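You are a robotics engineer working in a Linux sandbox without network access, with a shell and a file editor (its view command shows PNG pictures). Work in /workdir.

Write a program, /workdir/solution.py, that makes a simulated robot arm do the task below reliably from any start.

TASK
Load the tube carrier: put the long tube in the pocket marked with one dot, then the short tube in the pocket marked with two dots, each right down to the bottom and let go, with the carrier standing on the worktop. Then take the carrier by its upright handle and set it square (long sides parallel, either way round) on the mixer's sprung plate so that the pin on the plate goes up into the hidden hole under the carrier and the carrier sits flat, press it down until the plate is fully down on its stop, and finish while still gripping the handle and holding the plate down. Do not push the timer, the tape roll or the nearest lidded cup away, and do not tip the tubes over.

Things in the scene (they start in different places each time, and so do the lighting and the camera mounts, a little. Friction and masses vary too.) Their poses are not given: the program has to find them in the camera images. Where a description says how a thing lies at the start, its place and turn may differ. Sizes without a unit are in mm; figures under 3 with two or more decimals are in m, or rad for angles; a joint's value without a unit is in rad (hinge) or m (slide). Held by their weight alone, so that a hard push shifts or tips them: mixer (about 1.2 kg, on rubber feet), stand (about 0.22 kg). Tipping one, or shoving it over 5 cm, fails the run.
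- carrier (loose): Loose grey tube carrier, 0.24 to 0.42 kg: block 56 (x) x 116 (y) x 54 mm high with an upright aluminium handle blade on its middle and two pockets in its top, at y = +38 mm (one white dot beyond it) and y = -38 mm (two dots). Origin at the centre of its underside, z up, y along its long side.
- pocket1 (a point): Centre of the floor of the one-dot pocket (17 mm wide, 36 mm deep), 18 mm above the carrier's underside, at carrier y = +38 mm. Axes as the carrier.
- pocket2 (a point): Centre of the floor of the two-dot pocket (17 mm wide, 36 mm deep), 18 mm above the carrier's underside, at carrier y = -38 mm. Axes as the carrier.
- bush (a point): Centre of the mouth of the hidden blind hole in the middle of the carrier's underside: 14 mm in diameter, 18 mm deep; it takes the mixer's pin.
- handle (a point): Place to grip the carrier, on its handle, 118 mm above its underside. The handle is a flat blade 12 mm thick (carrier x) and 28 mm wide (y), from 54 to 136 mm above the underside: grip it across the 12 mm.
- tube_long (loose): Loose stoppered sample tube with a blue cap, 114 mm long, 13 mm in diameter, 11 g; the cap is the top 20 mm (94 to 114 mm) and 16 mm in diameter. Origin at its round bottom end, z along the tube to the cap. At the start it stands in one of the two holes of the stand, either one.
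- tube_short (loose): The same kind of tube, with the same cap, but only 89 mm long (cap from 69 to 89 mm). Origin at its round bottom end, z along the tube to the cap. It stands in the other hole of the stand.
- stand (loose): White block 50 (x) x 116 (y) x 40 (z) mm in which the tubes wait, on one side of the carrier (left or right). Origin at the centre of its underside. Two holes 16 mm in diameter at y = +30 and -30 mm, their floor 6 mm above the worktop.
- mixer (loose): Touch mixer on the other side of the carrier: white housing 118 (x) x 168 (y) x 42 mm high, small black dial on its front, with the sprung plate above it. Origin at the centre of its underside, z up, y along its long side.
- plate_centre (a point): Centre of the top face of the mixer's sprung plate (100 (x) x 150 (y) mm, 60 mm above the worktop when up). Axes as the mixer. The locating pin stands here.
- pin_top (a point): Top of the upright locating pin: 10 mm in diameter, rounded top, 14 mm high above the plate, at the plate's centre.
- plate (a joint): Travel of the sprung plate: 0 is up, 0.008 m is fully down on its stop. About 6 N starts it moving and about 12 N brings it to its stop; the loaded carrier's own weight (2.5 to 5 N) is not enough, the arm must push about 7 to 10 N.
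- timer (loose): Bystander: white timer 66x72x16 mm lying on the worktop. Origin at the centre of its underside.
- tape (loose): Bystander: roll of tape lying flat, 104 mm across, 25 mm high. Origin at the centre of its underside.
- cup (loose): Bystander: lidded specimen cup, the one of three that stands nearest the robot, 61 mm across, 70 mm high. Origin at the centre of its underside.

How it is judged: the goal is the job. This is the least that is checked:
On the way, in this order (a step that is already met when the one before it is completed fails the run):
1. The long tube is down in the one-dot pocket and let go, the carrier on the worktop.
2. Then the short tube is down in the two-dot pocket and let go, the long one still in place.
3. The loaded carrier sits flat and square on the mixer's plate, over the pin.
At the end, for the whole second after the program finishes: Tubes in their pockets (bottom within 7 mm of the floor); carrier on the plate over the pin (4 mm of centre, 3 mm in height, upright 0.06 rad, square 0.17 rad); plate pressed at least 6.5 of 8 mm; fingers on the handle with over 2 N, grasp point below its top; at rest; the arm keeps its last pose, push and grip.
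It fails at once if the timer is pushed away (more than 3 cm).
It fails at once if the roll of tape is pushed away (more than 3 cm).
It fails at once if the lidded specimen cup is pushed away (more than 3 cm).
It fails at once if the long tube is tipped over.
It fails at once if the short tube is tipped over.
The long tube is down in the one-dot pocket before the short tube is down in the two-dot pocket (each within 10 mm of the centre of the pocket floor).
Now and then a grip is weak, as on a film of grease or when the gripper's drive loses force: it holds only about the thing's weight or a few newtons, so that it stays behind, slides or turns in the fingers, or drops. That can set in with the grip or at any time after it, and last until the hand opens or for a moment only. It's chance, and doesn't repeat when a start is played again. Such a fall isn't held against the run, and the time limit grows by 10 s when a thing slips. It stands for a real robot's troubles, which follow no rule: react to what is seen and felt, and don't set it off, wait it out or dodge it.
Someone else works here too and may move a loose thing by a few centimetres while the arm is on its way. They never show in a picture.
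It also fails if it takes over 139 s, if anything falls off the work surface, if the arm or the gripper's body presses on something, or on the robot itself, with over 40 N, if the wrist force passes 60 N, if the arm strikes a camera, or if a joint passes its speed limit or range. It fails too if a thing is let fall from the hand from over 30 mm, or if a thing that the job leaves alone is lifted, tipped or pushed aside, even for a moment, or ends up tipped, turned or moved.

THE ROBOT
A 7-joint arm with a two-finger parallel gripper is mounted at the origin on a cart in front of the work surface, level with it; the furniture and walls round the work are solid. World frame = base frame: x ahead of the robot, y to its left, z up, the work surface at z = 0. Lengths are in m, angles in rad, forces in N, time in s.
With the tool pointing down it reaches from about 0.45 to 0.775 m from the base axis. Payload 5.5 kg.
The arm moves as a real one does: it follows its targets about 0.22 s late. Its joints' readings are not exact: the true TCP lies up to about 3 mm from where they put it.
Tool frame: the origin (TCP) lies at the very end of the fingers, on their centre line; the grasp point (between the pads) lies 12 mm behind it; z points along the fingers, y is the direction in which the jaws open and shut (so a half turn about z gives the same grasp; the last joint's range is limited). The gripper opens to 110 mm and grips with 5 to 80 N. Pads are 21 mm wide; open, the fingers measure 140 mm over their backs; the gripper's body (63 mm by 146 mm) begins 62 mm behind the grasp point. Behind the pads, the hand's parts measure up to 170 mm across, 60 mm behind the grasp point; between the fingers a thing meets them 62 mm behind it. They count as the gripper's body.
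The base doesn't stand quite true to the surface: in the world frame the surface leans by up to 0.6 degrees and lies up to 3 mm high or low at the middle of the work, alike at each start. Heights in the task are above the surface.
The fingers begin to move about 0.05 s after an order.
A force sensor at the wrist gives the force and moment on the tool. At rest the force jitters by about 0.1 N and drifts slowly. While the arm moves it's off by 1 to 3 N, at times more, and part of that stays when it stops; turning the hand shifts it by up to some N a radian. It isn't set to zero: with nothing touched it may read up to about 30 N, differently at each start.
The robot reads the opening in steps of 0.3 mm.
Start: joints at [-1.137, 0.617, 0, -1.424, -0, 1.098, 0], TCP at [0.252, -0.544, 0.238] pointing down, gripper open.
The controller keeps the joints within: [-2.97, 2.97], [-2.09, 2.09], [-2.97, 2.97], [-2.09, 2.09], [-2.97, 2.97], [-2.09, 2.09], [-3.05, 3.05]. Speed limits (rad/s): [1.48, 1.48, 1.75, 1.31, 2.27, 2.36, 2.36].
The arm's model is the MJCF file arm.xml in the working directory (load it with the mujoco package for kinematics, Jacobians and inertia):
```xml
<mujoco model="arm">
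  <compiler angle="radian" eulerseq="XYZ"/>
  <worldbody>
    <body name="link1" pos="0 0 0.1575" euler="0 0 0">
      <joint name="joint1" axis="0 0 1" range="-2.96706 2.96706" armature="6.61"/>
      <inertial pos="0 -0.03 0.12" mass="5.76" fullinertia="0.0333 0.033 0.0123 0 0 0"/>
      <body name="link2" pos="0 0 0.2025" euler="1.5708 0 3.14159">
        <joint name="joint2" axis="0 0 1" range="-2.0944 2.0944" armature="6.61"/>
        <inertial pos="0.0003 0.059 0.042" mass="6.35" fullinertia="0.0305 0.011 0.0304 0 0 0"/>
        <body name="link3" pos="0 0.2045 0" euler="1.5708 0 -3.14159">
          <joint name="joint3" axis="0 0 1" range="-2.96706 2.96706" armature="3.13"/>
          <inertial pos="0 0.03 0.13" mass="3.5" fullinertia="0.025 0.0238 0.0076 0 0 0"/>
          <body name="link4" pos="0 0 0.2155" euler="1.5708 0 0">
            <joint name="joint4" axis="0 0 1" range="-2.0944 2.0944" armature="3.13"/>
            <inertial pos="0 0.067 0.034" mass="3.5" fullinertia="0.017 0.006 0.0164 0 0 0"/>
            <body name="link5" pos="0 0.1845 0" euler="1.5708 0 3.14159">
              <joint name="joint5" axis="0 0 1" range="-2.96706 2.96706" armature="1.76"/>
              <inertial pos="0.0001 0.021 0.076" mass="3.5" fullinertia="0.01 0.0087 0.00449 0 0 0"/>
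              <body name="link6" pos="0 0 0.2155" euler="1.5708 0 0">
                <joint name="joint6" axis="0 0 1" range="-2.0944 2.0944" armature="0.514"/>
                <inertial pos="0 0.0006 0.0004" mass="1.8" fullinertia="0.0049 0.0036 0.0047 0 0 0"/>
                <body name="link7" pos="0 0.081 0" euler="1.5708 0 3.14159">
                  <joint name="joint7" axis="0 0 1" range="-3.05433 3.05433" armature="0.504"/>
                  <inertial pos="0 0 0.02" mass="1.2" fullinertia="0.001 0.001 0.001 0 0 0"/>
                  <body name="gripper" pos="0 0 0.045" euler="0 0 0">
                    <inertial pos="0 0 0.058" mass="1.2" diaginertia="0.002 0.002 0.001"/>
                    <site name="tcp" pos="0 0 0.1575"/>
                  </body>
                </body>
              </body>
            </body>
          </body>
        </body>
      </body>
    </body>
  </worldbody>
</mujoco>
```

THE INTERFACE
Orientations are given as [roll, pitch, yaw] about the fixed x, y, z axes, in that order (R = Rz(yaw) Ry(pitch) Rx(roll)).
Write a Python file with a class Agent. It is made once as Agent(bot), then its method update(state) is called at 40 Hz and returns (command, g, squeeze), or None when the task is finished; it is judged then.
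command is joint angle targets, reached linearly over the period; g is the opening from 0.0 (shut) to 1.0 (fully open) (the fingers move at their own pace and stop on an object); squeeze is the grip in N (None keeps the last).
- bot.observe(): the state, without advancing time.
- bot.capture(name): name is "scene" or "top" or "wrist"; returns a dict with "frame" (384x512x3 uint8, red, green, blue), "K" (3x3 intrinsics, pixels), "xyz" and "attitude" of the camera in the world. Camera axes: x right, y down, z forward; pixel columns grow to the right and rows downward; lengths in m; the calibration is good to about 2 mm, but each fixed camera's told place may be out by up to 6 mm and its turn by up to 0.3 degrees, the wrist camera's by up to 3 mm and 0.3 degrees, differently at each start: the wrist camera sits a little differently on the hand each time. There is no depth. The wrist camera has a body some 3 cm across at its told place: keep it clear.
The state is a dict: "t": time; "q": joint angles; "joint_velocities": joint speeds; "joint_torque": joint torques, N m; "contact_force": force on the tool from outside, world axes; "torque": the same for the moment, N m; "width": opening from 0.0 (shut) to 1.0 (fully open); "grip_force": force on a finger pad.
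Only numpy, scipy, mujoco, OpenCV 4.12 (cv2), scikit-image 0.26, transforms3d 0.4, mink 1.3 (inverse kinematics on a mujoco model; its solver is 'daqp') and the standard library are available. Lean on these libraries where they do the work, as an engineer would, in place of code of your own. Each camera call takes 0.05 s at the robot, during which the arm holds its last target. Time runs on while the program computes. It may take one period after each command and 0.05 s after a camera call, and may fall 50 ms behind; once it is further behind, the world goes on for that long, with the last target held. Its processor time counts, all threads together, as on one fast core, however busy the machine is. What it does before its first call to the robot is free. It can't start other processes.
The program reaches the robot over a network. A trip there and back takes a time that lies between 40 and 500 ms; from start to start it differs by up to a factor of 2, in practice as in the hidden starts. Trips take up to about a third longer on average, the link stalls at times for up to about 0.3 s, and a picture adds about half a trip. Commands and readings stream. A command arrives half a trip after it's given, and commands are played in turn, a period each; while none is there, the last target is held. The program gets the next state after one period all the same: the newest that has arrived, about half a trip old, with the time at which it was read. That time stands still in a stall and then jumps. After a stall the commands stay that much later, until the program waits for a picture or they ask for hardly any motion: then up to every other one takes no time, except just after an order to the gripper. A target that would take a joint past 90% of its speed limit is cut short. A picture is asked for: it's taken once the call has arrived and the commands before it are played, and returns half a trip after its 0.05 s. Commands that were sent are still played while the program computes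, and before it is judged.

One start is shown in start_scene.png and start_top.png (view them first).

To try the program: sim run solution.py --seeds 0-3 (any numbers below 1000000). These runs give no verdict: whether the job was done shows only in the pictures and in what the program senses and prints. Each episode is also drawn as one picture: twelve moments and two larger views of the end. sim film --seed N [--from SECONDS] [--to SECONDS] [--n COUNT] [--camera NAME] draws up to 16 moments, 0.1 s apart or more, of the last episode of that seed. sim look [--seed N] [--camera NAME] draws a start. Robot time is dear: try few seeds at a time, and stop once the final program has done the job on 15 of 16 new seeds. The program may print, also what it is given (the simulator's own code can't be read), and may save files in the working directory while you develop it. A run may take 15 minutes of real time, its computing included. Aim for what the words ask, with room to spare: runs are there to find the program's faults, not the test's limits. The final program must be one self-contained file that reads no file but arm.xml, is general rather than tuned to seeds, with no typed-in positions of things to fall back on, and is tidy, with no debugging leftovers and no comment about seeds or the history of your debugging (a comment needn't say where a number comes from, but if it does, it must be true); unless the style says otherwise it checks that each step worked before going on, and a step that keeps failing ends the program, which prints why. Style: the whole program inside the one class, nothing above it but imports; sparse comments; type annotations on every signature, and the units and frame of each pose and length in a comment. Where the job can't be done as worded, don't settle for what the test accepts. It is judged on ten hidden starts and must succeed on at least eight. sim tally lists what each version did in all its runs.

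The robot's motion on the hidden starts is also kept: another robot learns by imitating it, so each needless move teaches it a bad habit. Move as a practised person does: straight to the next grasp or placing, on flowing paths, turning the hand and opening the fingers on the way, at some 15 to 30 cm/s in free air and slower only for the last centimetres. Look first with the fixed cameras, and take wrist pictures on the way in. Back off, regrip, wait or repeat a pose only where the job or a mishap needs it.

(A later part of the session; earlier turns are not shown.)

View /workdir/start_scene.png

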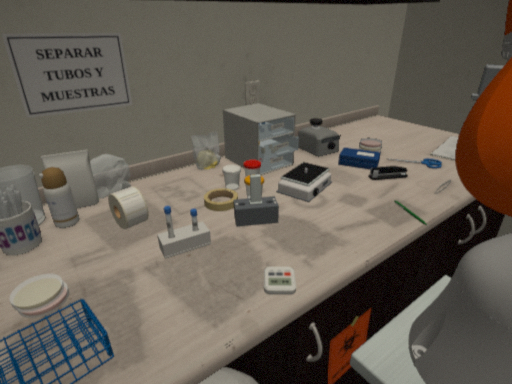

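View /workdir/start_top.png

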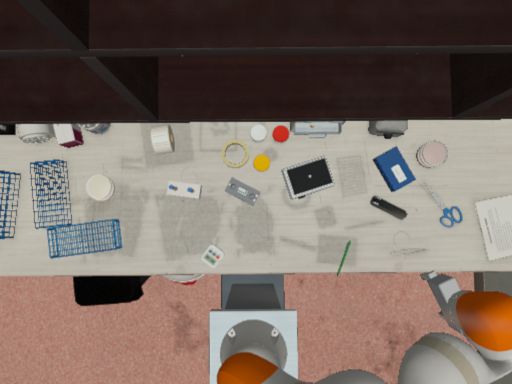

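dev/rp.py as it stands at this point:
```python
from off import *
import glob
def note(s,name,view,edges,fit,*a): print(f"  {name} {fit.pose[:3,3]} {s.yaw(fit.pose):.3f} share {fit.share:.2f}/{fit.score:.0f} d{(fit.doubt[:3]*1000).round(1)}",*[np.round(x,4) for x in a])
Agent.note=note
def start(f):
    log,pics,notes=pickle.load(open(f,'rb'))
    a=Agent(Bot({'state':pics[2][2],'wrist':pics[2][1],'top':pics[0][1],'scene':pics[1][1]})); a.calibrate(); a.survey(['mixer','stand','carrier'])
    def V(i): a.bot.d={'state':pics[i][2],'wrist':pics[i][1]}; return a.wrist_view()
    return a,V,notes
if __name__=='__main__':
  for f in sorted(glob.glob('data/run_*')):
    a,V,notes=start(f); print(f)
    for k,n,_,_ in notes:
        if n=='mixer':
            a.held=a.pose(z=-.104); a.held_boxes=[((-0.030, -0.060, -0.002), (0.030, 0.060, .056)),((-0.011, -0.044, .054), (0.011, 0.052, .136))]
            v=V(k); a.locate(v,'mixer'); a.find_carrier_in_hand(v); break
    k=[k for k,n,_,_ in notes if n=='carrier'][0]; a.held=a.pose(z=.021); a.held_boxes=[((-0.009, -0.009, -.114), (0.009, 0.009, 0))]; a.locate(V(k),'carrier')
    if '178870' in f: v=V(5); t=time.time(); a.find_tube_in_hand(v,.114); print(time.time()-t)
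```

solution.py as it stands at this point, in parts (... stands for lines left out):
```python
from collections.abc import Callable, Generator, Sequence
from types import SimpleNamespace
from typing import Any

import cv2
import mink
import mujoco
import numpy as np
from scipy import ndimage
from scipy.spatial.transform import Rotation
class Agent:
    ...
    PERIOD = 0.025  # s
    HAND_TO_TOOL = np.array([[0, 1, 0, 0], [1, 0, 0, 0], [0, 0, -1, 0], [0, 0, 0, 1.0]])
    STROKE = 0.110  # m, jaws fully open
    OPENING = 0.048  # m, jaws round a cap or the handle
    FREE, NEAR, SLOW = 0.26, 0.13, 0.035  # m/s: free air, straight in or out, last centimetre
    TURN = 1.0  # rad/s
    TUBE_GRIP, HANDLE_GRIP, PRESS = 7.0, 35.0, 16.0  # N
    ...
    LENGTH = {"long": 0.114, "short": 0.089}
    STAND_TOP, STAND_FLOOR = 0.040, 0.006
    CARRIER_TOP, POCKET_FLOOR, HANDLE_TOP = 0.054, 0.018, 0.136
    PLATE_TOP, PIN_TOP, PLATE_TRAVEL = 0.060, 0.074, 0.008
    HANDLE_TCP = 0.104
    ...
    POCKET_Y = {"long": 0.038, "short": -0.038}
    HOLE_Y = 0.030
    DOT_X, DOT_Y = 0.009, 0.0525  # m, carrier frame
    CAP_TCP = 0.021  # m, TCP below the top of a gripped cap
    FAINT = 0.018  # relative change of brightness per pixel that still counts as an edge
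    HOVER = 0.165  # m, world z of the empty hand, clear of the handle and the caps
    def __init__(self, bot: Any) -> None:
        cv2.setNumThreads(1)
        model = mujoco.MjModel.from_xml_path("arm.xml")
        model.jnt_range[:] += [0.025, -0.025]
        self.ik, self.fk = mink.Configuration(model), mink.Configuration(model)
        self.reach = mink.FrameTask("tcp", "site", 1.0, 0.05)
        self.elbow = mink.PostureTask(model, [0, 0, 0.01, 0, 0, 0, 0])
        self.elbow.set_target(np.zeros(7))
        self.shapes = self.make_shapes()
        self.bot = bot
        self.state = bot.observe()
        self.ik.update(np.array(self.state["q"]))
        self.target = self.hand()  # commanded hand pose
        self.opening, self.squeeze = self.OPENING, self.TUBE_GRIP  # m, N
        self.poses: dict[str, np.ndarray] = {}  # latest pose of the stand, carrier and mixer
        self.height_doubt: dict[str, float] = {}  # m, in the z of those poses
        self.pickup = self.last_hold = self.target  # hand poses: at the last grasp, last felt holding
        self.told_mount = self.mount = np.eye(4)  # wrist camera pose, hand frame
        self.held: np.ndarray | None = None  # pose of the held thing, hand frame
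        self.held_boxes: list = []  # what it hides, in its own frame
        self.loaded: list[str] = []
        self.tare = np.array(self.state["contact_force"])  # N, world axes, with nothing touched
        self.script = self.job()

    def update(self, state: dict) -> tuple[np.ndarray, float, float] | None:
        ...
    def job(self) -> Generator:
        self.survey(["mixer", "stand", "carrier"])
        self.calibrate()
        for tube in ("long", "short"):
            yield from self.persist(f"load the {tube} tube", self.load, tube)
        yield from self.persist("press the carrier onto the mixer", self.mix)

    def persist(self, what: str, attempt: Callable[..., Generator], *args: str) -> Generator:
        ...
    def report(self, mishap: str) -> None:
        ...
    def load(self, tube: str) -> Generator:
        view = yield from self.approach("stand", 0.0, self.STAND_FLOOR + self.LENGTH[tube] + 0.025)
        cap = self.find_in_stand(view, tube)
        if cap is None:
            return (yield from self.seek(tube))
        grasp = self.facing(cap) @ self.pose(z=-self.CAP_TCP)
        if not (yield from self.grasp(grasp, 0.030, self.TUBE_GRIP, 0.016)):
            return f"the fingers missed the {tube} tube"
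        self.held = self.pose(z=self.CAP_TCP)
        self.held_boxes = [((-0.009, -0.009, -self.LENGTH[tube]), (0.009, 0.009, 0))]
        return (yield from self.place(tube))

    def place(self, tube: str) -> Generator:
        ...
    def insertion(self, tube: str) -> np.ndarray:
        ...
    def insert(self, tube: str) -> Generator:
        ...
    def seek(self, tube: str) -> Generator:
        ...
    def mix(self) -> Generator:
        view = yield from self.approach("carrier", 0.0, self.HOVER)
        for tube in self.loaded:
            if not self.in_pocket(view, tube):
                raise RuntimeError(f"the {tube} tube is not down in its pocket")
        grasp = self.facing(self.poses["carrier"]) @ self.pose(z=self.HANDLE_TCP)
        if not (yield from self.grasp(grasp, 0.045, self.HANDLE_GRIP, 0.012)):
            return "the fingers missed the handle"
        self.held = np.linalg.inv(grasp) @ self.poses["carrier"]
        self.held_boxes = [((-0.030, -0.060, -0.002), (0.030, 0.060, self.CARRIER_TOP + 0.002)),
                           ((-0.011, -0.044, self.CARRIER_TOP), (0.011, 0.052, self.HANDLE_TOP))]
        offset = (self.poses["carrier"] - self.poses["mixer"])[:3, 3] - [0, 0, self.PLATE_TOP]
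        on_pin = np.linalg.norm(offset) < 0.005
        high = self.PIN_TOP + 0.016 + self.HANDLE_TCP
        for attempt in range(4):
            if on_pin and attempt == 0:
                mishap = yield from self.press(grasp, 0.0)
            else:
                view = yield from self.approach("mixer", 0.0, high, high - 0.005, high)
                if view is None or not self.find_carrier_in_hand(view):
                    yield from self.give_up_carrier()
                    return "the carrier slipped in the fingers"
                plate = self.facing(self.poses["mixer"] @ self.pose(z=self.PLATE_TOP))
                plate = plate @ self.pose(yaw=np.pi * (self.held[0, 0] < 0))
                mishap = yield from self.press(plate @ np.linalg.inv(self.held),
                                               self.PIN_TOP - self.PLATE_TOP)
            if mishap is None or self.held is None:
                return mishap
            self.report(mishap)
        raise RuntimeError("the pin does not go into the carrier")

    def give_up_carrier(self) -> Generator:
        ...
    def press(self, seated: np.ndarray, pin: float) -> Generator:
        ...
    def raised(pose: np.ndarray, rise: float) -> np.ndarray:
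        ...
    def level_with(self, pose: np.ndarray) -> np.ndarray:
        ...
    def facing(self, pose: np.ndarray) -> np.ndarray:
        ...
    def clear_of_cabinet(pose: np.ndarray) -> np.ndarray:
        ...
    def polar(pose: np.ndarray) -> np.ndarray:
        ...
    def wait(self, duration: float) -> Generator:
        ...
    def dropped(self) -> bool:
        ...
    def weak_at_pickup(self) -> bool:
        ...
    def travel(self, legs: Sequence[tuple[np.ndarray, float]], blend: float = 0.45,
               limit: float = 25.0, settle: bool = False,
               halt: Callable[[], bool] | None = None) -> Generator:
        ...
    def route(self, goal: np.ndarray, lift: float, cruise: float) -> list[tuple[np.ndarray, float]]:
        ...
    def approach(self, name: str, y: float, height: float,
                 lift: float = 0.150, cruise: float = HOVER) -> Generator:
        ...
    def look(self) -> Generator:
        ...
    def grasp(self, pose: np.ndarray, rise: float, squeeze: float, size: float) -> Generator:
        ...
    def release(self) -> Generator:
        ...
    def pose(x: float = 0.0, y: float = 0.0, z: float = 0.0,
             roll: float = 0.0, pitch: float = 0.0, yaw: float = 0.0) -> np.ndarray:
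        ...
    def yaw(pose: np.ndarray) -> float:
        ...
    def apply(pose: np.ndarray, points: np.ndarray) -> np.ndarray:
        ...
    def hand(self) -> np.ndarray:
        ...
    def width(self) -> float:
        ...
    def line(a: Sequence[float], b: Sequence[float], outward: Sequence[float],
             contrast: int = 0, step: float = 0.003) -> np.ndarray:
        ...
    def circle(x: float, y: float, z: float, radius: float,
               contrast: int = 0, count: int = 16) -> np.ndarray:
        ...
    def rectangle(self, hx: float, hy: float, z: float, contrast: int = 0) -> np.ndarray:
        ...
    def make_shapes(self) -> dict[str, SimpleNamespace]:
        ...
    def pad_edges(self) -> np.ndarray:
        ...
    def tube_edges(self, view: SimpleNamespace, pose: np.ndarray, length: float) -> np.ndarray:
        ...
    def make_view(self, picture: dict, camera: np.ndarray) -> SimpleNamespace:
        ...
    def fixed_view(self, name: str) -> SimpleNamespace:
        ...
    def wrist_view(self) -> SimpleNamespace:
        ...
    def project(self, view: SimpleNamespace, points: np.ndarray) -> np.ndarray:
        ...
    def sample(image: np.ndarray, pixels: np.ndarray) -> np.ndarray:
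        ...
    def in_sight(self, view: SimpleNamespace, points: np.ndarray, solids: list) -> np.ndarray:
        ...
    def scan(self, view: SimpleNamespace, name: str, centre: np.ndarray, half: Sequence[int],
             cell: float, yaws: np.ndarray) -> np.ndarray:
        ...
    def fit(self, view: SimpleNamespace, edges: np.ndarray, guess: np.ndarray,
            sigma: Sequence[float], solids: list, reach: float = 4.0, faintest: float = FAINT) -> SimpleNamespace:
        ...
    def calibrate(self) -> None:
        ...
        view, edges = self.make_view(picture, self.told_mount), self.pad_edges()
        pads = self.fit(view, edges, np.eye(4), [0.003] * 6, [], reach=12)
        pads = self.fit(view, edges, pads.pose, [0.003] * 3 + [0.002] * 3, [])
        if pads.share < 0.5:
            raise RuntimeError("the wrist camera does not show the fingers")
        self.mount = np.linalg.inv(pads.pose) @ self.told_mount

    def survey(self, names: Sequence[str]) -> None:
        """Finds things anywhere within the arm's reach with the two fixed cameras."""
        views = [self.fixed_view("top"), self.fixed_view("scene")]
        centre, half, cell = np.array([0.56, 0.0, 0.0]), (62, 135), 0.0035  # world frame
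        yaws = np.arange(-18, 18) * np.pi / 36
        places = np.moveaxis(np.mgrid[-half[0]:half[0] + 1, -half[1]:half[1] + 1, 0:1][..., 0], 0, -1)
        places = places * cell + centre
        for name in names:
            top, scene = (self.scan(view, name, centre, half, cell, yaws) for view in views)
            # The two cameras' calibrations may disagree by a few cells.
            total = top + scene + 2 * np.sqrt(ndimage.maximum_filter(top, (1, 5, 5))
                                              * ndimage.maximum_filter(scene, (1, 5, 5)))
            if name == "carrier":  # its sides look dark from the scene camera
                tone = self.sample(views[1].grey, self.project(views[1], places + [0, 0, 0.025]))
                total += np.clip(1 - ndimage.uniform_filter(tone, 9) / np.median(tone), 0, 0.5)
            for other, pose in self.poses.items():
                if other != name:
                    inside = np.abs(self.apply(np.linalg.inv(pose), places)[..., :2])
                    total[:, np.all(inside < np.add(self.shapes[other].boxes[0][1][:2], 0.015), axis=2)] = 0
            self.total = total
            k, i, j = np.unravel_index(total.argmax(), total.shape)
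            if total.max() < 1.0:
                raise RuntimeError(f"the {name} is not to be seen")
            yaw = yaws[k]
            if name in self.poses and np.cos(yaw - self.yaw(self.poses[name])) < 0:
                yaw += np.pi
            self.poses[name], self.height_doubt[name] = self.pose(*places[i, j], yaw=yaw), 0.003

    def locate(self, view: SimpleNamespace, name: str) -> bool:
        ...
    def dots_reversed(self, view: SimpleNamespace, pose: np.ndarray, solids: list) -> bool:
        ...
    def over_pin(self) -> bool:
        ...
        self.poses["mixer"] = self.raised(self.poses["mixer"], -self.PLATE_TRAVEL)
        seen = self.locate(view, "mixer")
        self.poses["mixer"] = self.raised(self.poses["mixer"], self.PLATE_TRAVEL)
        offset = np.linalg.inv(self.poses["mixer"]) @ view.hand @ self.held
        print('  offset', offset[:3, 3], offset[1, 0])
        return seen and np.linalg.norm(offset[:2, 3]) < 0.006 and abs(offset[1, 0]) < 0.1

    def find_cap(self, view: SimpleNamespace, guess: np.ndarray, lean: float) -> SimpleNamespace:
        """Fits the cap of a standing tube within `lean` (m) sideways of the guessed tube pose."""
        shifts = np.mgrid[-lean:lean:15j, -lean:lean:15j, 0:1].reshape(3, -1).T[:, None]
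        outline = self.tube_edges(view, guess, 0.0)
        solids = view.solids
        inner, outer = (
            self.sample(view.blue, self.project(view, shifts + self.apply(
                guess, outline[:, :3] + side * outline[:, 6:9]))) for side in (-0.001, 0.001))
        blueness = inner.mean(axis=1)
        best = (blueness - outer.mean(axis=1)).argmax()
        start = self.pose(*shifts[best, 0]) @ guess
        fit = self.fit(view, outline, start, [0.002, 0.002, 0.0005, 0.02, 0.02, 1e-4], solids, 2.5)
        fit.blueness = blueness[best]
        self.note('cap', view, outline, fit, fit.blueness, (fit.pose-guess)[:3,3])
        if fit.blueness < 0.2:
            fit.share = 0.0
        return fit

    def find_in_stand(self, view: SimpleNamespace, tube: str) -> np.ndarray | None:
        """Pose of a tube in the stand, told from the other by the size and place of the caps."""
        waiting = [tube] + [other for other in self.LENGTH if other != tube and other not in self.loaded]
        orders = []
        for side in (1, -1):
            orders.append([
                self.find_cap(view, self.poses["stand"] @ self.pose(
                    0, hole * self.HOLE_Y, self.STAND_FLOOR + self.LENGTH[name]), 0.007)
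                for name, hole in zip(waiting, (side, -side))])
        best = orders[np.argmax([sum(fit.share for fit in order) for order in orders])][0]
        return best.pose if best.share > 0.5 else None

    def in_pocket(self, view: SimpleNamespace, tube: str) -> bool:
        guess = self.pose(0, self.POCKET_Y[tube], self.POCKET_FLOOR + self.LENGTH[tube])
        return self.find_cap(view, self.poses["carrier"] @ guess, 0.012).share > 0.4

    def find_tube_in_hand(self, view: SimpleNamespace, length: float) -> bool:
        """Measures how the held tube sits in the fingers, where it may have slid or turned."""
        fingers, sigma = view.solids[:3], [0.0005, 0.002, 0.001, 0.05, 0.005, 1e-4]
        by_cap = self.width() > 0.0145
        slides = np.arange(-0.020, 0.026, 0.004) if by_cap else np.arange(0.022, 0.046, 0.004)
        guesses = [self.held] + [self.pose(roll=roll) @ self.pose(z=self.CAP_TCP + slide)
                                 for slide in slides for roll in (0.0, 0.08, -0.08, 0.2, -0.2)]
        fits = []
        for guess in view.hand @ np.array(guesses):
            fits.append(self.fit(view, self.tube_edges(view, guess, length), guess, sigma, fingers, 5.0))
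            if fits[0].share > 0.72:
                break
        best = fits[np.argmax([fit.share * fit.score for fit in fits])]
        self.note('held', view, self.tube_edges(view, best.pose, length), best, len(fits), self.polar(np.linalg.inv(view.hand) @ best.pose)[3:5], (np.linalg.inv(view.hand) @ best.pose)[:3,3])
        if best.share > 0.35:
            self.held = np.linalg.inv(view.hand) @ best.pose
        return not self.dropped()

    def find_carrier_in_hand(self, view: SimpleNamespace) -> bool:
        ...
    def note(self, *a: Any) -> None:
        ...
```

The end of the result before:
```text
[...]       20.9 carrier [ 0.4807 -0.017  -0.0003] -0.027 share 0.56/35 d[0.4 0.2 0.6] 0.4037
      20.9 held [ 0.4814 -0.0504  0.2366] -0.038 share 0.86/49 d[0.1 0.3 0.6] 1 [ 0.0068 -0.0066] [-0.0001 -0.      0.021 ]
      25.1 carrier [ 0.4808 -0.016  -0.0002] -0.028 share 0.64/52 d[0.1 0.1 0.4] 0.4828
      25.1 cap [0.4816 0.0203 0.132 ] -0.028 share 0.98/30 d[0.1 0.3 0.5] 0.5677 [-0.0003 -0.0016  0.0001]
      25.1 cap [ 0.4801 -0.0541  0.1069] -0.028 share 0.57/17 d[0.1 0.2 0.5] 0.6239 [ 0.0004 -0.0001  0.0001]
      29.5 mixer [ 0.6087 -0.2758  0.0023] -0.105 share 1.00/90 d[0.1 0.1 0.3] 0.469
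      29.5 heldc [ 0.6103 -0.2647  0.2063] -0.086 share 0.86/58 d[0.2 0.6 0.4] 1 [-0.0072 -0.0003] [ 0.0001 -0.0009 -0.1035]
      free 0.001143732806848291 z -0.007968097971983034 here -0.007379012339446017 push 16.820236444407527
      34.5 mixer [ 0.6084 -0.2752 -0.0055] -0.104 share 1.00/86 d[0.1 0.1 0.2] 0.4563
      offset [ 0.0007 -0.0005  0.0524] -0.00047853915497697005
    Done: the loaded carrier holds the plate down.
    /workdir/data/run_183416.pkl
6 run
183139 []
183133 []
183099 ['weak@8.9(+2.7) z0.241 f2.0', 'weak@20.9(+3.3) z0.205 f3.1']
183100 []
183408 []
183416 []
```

```bash
cd /workdir; python - <<'E'
s=open('solution.py').read()
def rep(a,b):
    global s
    assert s.count(a)==1,a
    s=s.replace(a,b)
def between(a,b,new):
    global s
    i=s.index(a); j=s.index(b,i); s=s[:i]+new+s[j:]
between('''        view = yield from self.approach("stand"''','''        grasp = self.facing(cap)''','''        height = self.STAND_FLOOR + self.LENGTH[tube] + 0.025
        for _ in range(2):
            view = yield from self.approach("stand", self.hole(tube, self.long_side), height)
            cap = self.find_in_stand(view, tube)
            if cap is not None:
                break
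        else:
            return (yield from self.seek(tube))
''')
rep('''        self.survey(["mixer", "stand", "carrier"])
''','''        views = self.survey(["mixer", "stand", "carrier"])
        self.long_side = max((1, -1), key=partial(self.caps_evidence, views))
''')
rep("from types import","from functools import partial\nfrom types import")
rep("        self.loaded: list[str] = []\n","        self.loaded: list[str] = []\n        self.long_side = 1  # sign of the stand's y at the long tube's hole\n")
rep("def survey(self, names: Sequence[str]) -> None:","def survey(self, names: Sequence[str]) -> list[SimpleNamespace]:")
rep("yaw=yaw), 0.003\n","yaw=yaw), 0.003\n        return views\n")
rep('''                raise RuntimeError(f"the {tube} tube is not down in its pocket")''','''                return f"the {tube} tube is not seen in its pocket"''')
between("    def find_cap(","    def find_tube_in_hand",'''    def find_cap(self, view: SimpleNamespace, guess: np.ndarray, lean: float) -> SimpleNamespace:
        """Fits the cap of a standing tube within `lean` m sideways of the guessed tube pose."""
        shifts = np.mgrid[-lean:lean:19j, -lean:lean:19j, 0:1].reshape(3, -1).T[:, None]
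        outline = self.tube_edges(view, guess, 0.0)
        inner, outer = (
            self.sample(view.blue, self.project(view, shifts + self.apply(
                guess, outline[:, :3] + side * outline[:, 6:9]))).mean(axis=1)
            for side in (-0.0012, 0.0012))
        best = (inner - outer).argmax()
        start = self.pose(*shifts[best, 0]) @ guess
        fit = self.fit(view, outline, start, [0.002, 0.002, 0.0005, 0.02, 0.02, 1e-4], view.solids, 2.5)
        if inner[best] - outer[best] < 0.1:
            fit.share = 0.0
        self.note('cap', view, outline, fit, inner[best] - outer[best], (fit.pose-guess)[:3,3])
        return fit

    def hole(self, tube: str, long_side: int) -> float:
        """Where a tube stands along the stand's y, m."""
        return self.HOLE_Y * (long_side if tube == "long" else -long_side)

    def waiting_pose(self, tube: str, long_side: int) -> np.ndarray:
        top = self.STAND_FLOOR + self.LENGTH[tube]
        return self.poses["stand"] @ self.pose(0, self.hole(tube, long_side), top)

    def caps_evidence(self, views: Sequence[SimpleNamespace], long_side: int) -> float:
        """How blue the fixed cameras' pictures are where the caps would be."""
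        caps = np.array([self.waiting_pose(tube, long_side)[:3, 3] for tube in self.LENGTH]) - [0, 0, 0.005]
        return sum(self.sample(ndimage.gaussian_filter(view.blue, 2), self.project(view, caps)).sum()
                   for view in views)

    def find_in_stand(self, view: SimpleNamespace, tube: str) -> np.ndarray | None:
        """Pose of a tube in the stand, told from the other by the size and place of the caps."""
        waiting = [name for name in self.LENGTH if name not in self.loaded]
        fits = {side: {name: self.find_cap(view, self.waiting_pose(name, side), 0.007) for name in waiting}
                for side in (1, -1)}
        support = {side: sum(fit.share ** 2 for fit in fits[side].values()) for side in fits}
        self.long_side = max(support, key=support.get)
        best = fits[self.long_side][tube]
        return best.pose if best.share > 0.5 else None

    def in_pocket(self, view: SimpleNamespace, tube: str) -> bool:
        guess = self.pose(0, self.POCKET_Y[tube], self.POCKET_FLOOR + self.LENGTH[tube])
        return self.find_cap(view, self.poses["carrier"] @ guess, 0.013).share > 0.3

''')
open('solution.py','w').write(s)
E
cat > dev/rp2.py <<'E'
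from rp import *
Agent.note=lambda *a:None
for f in sorted(glob.glob('data/run_*')):
    log,pics,notes=pickle.load(open(f,'rb'))
    a=Agent(Bot({'state':pics[2][2],'wrist':pics[2][1],'top':pics[0][1],'scene':pics[1][1]})); a.calibrate(); vs=a.survey(['mixer','stand','carrier'])
    e=[round(float(a.caps_evidence(vs,s)),2) for s in (1,-1)]
    a.bot.d={'state':pics[3][2],'wrist':pics[3][1]}; v=a.wrist_view(); a.locate(v,'stand'); c=a.find_in_stand(v,'long')
    print(f,e,a.long_side,c is not None)
E
python dev/rp2.py
cat > dev/inj.py <<'E'
import importlib.util, numpy as np
sp=importlib.util.spec_from_file_location('w','/workdir/dev/wrap.py'); w=importlib.util.module_from_spec(sp); sp.loader.exec_module(w)
FAULTS=open('/workdir/dev/faults').read().split()
class Agent(w.Agent):
    def __init__(s,bot): s.todo=set(FAULTS); s.fake=None; s.ov=None; super().__init__(bot)
    def once(s,k):
        if k in s.todo: s.todo.remove(k); print('INJECT',k); return True
    def insert(s,tube):
        if tube=='short':
            if s.once('rim'): s.poses['carrier']=s.poses['carrier']@s.pose(.016,0)
            elif s.once('beside'): s.poses['carrier']=s.poses['carrier']@s.pose(0,-.032)
        return (yield from super().insert(tube))
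    def press(s,seated,pin):
        if s.once('pin'): seated=seated@s.pose(.012,.008)
        elif s.once('slide'): s.squeeze=5
        return (yield from super().press(seated,pin))
    def update(s,st):
        if s.held is not None and len(s.loaded)!=1 and .008<s.target[2,3]-s.pickup[2,3]<.02 and s.once(f'weak{len(s.loaded)}'): s.fake=st['t']+.4
        if s.fake and st['t']<s.fake: st=dict(st,grip_force=.5)
        if s.held is not None and len(s.loaded)==2 and np.linalg.norm((s.target-s.pickup)[:2,3])>.03 and s.once('dropc'): s.ov=st['t']+.4
        if s.held is not None and len(s.loaded)==0 and np.linalg.norm((s.target-s.pickup)[:2,3])>.1 and s.once('dropt'): s.ov=st['t']+.4
        r=super().update(st)
        if r and s.ov and st['t']<s.ov: r=(r[0],.25,r[2])
        return r
E
echo weak0 rim beside weak2 pin slide > dev/faults; sim run dev/inj.py --seeds 16 > /tmp/out; cat /tmp/out | awk '!/ cap / || /share (0.[5-9]|1)/'
```

```text
data/run_176532.pkl [0.89, -0.06] 1 True
data/run_177847.pkl [0.61, 0.04] 1 True
data/run_177848.pkl [0.31, 1.29] -1 True
data/run_177854.pkl [0.22, 1.11] -1 True
data/run_177932.pkl [0.08, 0.93] -1 True
data/run_178696.pkl [1.59, 0.79] 1 True
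data/run_178710.pkl [0.31, 1.29] -1 True
data/run_178714.pkl [0.14, 1.33] -1 True
data/run_178778.pkl [0.61, 0.04] 1 True
data/run_178870.pkl [1.19, 0.04] 1 True
data/run_178969.pkl [1.15, 0.3] 1 True
data/run_179025.pkl [0.32, 1.08] -1 True
data/run_179045.pkl [-0.19, 0.74] -1 True
data/run_183099.pkl [1.02, 0.2] 1 True
data/run_183100.pkl [0.63, 0.06] 1 True
data/run_183133.pkl [-0.02, 1.62] -1 True
data/run_183139.pkl [1.19, 0.04] 1 True
data/run_183408.pkl [0.97, 0.16] 1 True
data/run_183416.pkl [0.18, 1.29] -1 True
seed 16: stopped at 72.97 s: the force at the wrist passed 60 N (72.97 s, 1.57 s of it while the program computed)
  peaks (forces smoothed over 0.04 s; joint_speed as a share of its limit): {'wrist_N': 60.14, 'joint_speed': 0.29}; upsets: ['carrier was moved 20 mm at 5.3 s']
  printed:
      5.8 stand [ 0.6124 -0.2023  0.0018] 0.236 share 0.94/54 d[0.1 0.1 0.4] 0.6915
      5.8 cap [ 0.6055 -0.1733  0.122 ] 0.236 share 0.96/32 d[0.1 0.2 0.5] 0.4797 [ 0.0001 -0.0002  0.0002]
      5.8 cap [ 0.6193 -0.2309  0.0969] 0.236 share 0.75/18 d[0.1 0.1 0.5] 0.5835 [-0.0001  0.0006  0.0001]
    INJECT weak0
    8.5 s: the long tube slipped in the fingers.
      10.1 stand [ 0.6124 -0.2023  0.0019] 0.236 share 0.94/54 d[0.1 0.1 0.3] 0.7046
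      10.1 cap [ 0.6057 -0.1732  0.1221] 0.236 share 0.98/32 d[0.1 0.2 0.5] 0.4737 [ 0.0003 -0.      0.0002]
      10.1 cap [ 0.6193 -0.2309  0.097 ] 0.236 share 0.78/18 d[0.1 0.1 0.5] 0.6072 [-0.0001  0.0005  0.0001]
      dots 166.0606460571289
      14.8 carrier [ 0.595   0.0396 -0.0003] 0.043 share 0.87/88 d[0.1 0.1 0.5] 0.6575
      14.8 held [0.5717 0.0831 0.2619] 0.005 share 0.94/60 d[0.1 0.3 0.5] 1 [0.0085 0.0004] [-0.     -0.0003  0.0209]
      dots 78.4893798828125
      16.7 carrier [ 0.5949  0.0397 -0.0002] 0.042 share 0.87/68 d[0.1 0.1 0.3] 0.5747
      16.7 held [0.5933 0.0776 0.1872] 0.043 share 0.92/58 d[0.1 0.3 0.6] 1 [0.0114 0.0004] [-0.     -0.0004  0.0209]
      21.9 stand [ 0.6121 -0.2022  0.0016] 0.236 share 1.00/62 d[0.1 0.2 0.3] 0.7968
      21.9 cap [ 0.6192 -0.2315  0.0968] 0.236 share 0.94/33 d[0.1 0.2 0.5] 0.4328 [ 0.0001 -0.0001  0.0002]
      26.4 carrier [ 0.5943  0.0399 -0.0003] 0.042 share 0.87/52 d[0.2 0.2 0.5] 0.4861
      26.4 held [ 0.5977 -0.0029  0.2369] 0.048 share 0.78/42 d[0.1 0.3 0.6] 1 [0.0091 0.0002] [-0.     -0.0004  0.0211]
    INJECT rim
    28.1 s: the short tube missed its pocket.
      29.8 carrier [ 0.5942  0.0399 -0.0003] 0.040 share 0.80/45 d[0.2 0.2 0.5] 0.4628
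      29.8 held [0.6117 0.0076 0.2622] 0.042 share 0.74/21 d[0.2 0.7 0.8] 31 [-0.0816 -0.0003] [-0.0001  0.0049  0.0508]
    INJECT beside
      33.5 carrier [ 0.598  -0.0561 -0.0004] -0.029 share 0.01/0 d[0.4 5.  0.6] 0.1798
    33.5 s: the carrier is out of sight.
      35.7 carrier [ 0.594   0.0401 -0.0004] 0.041 share 0.82/38 d[0.3 0.2 0.6] 0.377
      37.2 carrier [ 0.5943  0.04   -0.0005] 0.041 share 0.82/54 d[0.2 0.2 0.5] 0.5215
      37.2 held [0.5955 0.0042 0.2664] 0.042 share 0.68/20 d[0.2 0.7 0.8] 31 [-0.0815 -0.0015] [-0.0001  0.0048  0.0508]
      40.8 carrier [ 0.594   0.0408 -0.0001] 0.043 share 0.65/23 d[0.3 0.2 0.4] 0.3084
      43.0 carrier [ 0.5945  0.04   -0.0005] 0.042 share 0.85/78 d[0.1 0.1 0.3] 0.6965
      43.0 cap [0.5927 0.0765 0.1316] 0.042 share 0.94/32 d[0.1 0.3 0.5] 0.5135 [-0.0001 -0.0014  0.0001]
      43.0 cap [0.595  0.0019 0.1065] 0.042 share 0.71/20 d[0.2 0.2 0.5] 0.6025 [-0.0011 -0.0002  0.    ]
    INJECT weak2
    45.9 s: the carrier slipped in the fingers.
      47.6 carrier [ 0.5942  0.04   -0.0005] 0.043 share 0.77/73 d[0.1 0.1 0.3] 0.6965
      47.6 cap [0.5924 0.0765 0.1317] 0.043 share 0.92/31 d[0.1 0.3 0.5] 0.5166 [-0.0002 -0.0014  0.0001]
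      47.6 cap [0.5944 0.0015 0.1066] 0.043 share 0.76/21 d[0.2 0.2 0.5] 0.6635 [-0.0014 -0.0005  0.0001]
      52.1 mixer [ 0.5492  0.2339 -0.0012] 0.254 share 1.00/67 d[0.1 0.1 0.5] 0.331
      52.1 heldc [0.5474 0.2311 0.2063] 0.256 share 0.87/57 d[0.2 0.6 0.4] 1 [-0.0056 -0.0003] [ 0.0001 -0.0002 -0.1035]
    INJECT pin
    53.9 s: the pin did not enter the carrier.
      55.4 mixer [ 0.5493  0.2338 -0.0014] 0.253 share 1.00/87 d[0.1 0.1 0.3] 0.4621
      55.4 heldc [0.5501 0.2355 0.2041] 0.254 share 0.87/58 d[0.2 0.6 0.4] 1 [-0.0069 -0.0001] [ 0.     -0.0002 -0.1032]
    INJECT slide
      free 0.00117184300378545 z -0.009825918336274083 here -0.009328468608821694 push 15.38224290360586
    67.7 s: the fingers slid on the handle.
      69.4 carrier [0.5494 0.2331 0.059 ] 0.253 share 0.86/102 d[0.1 0.1 0.4] 0.6924
      69.4 cap [0.5403 0.2684 0.1912] 0.253 share 1.00/34 d[0.1 0.3 0.5] 0.5127 [ 0.0004 -0.0015  0.0001]
      69.4 cap [0.5564 0.1956 0.1661] 0.253 share 0.70/19 d[0.2 0.2 0.5] 0.6374 [-0.0025 -0.0008  0.    ]
seed 16 drawn, picture: /workdir/pics/film_35_16.png
1 run
```

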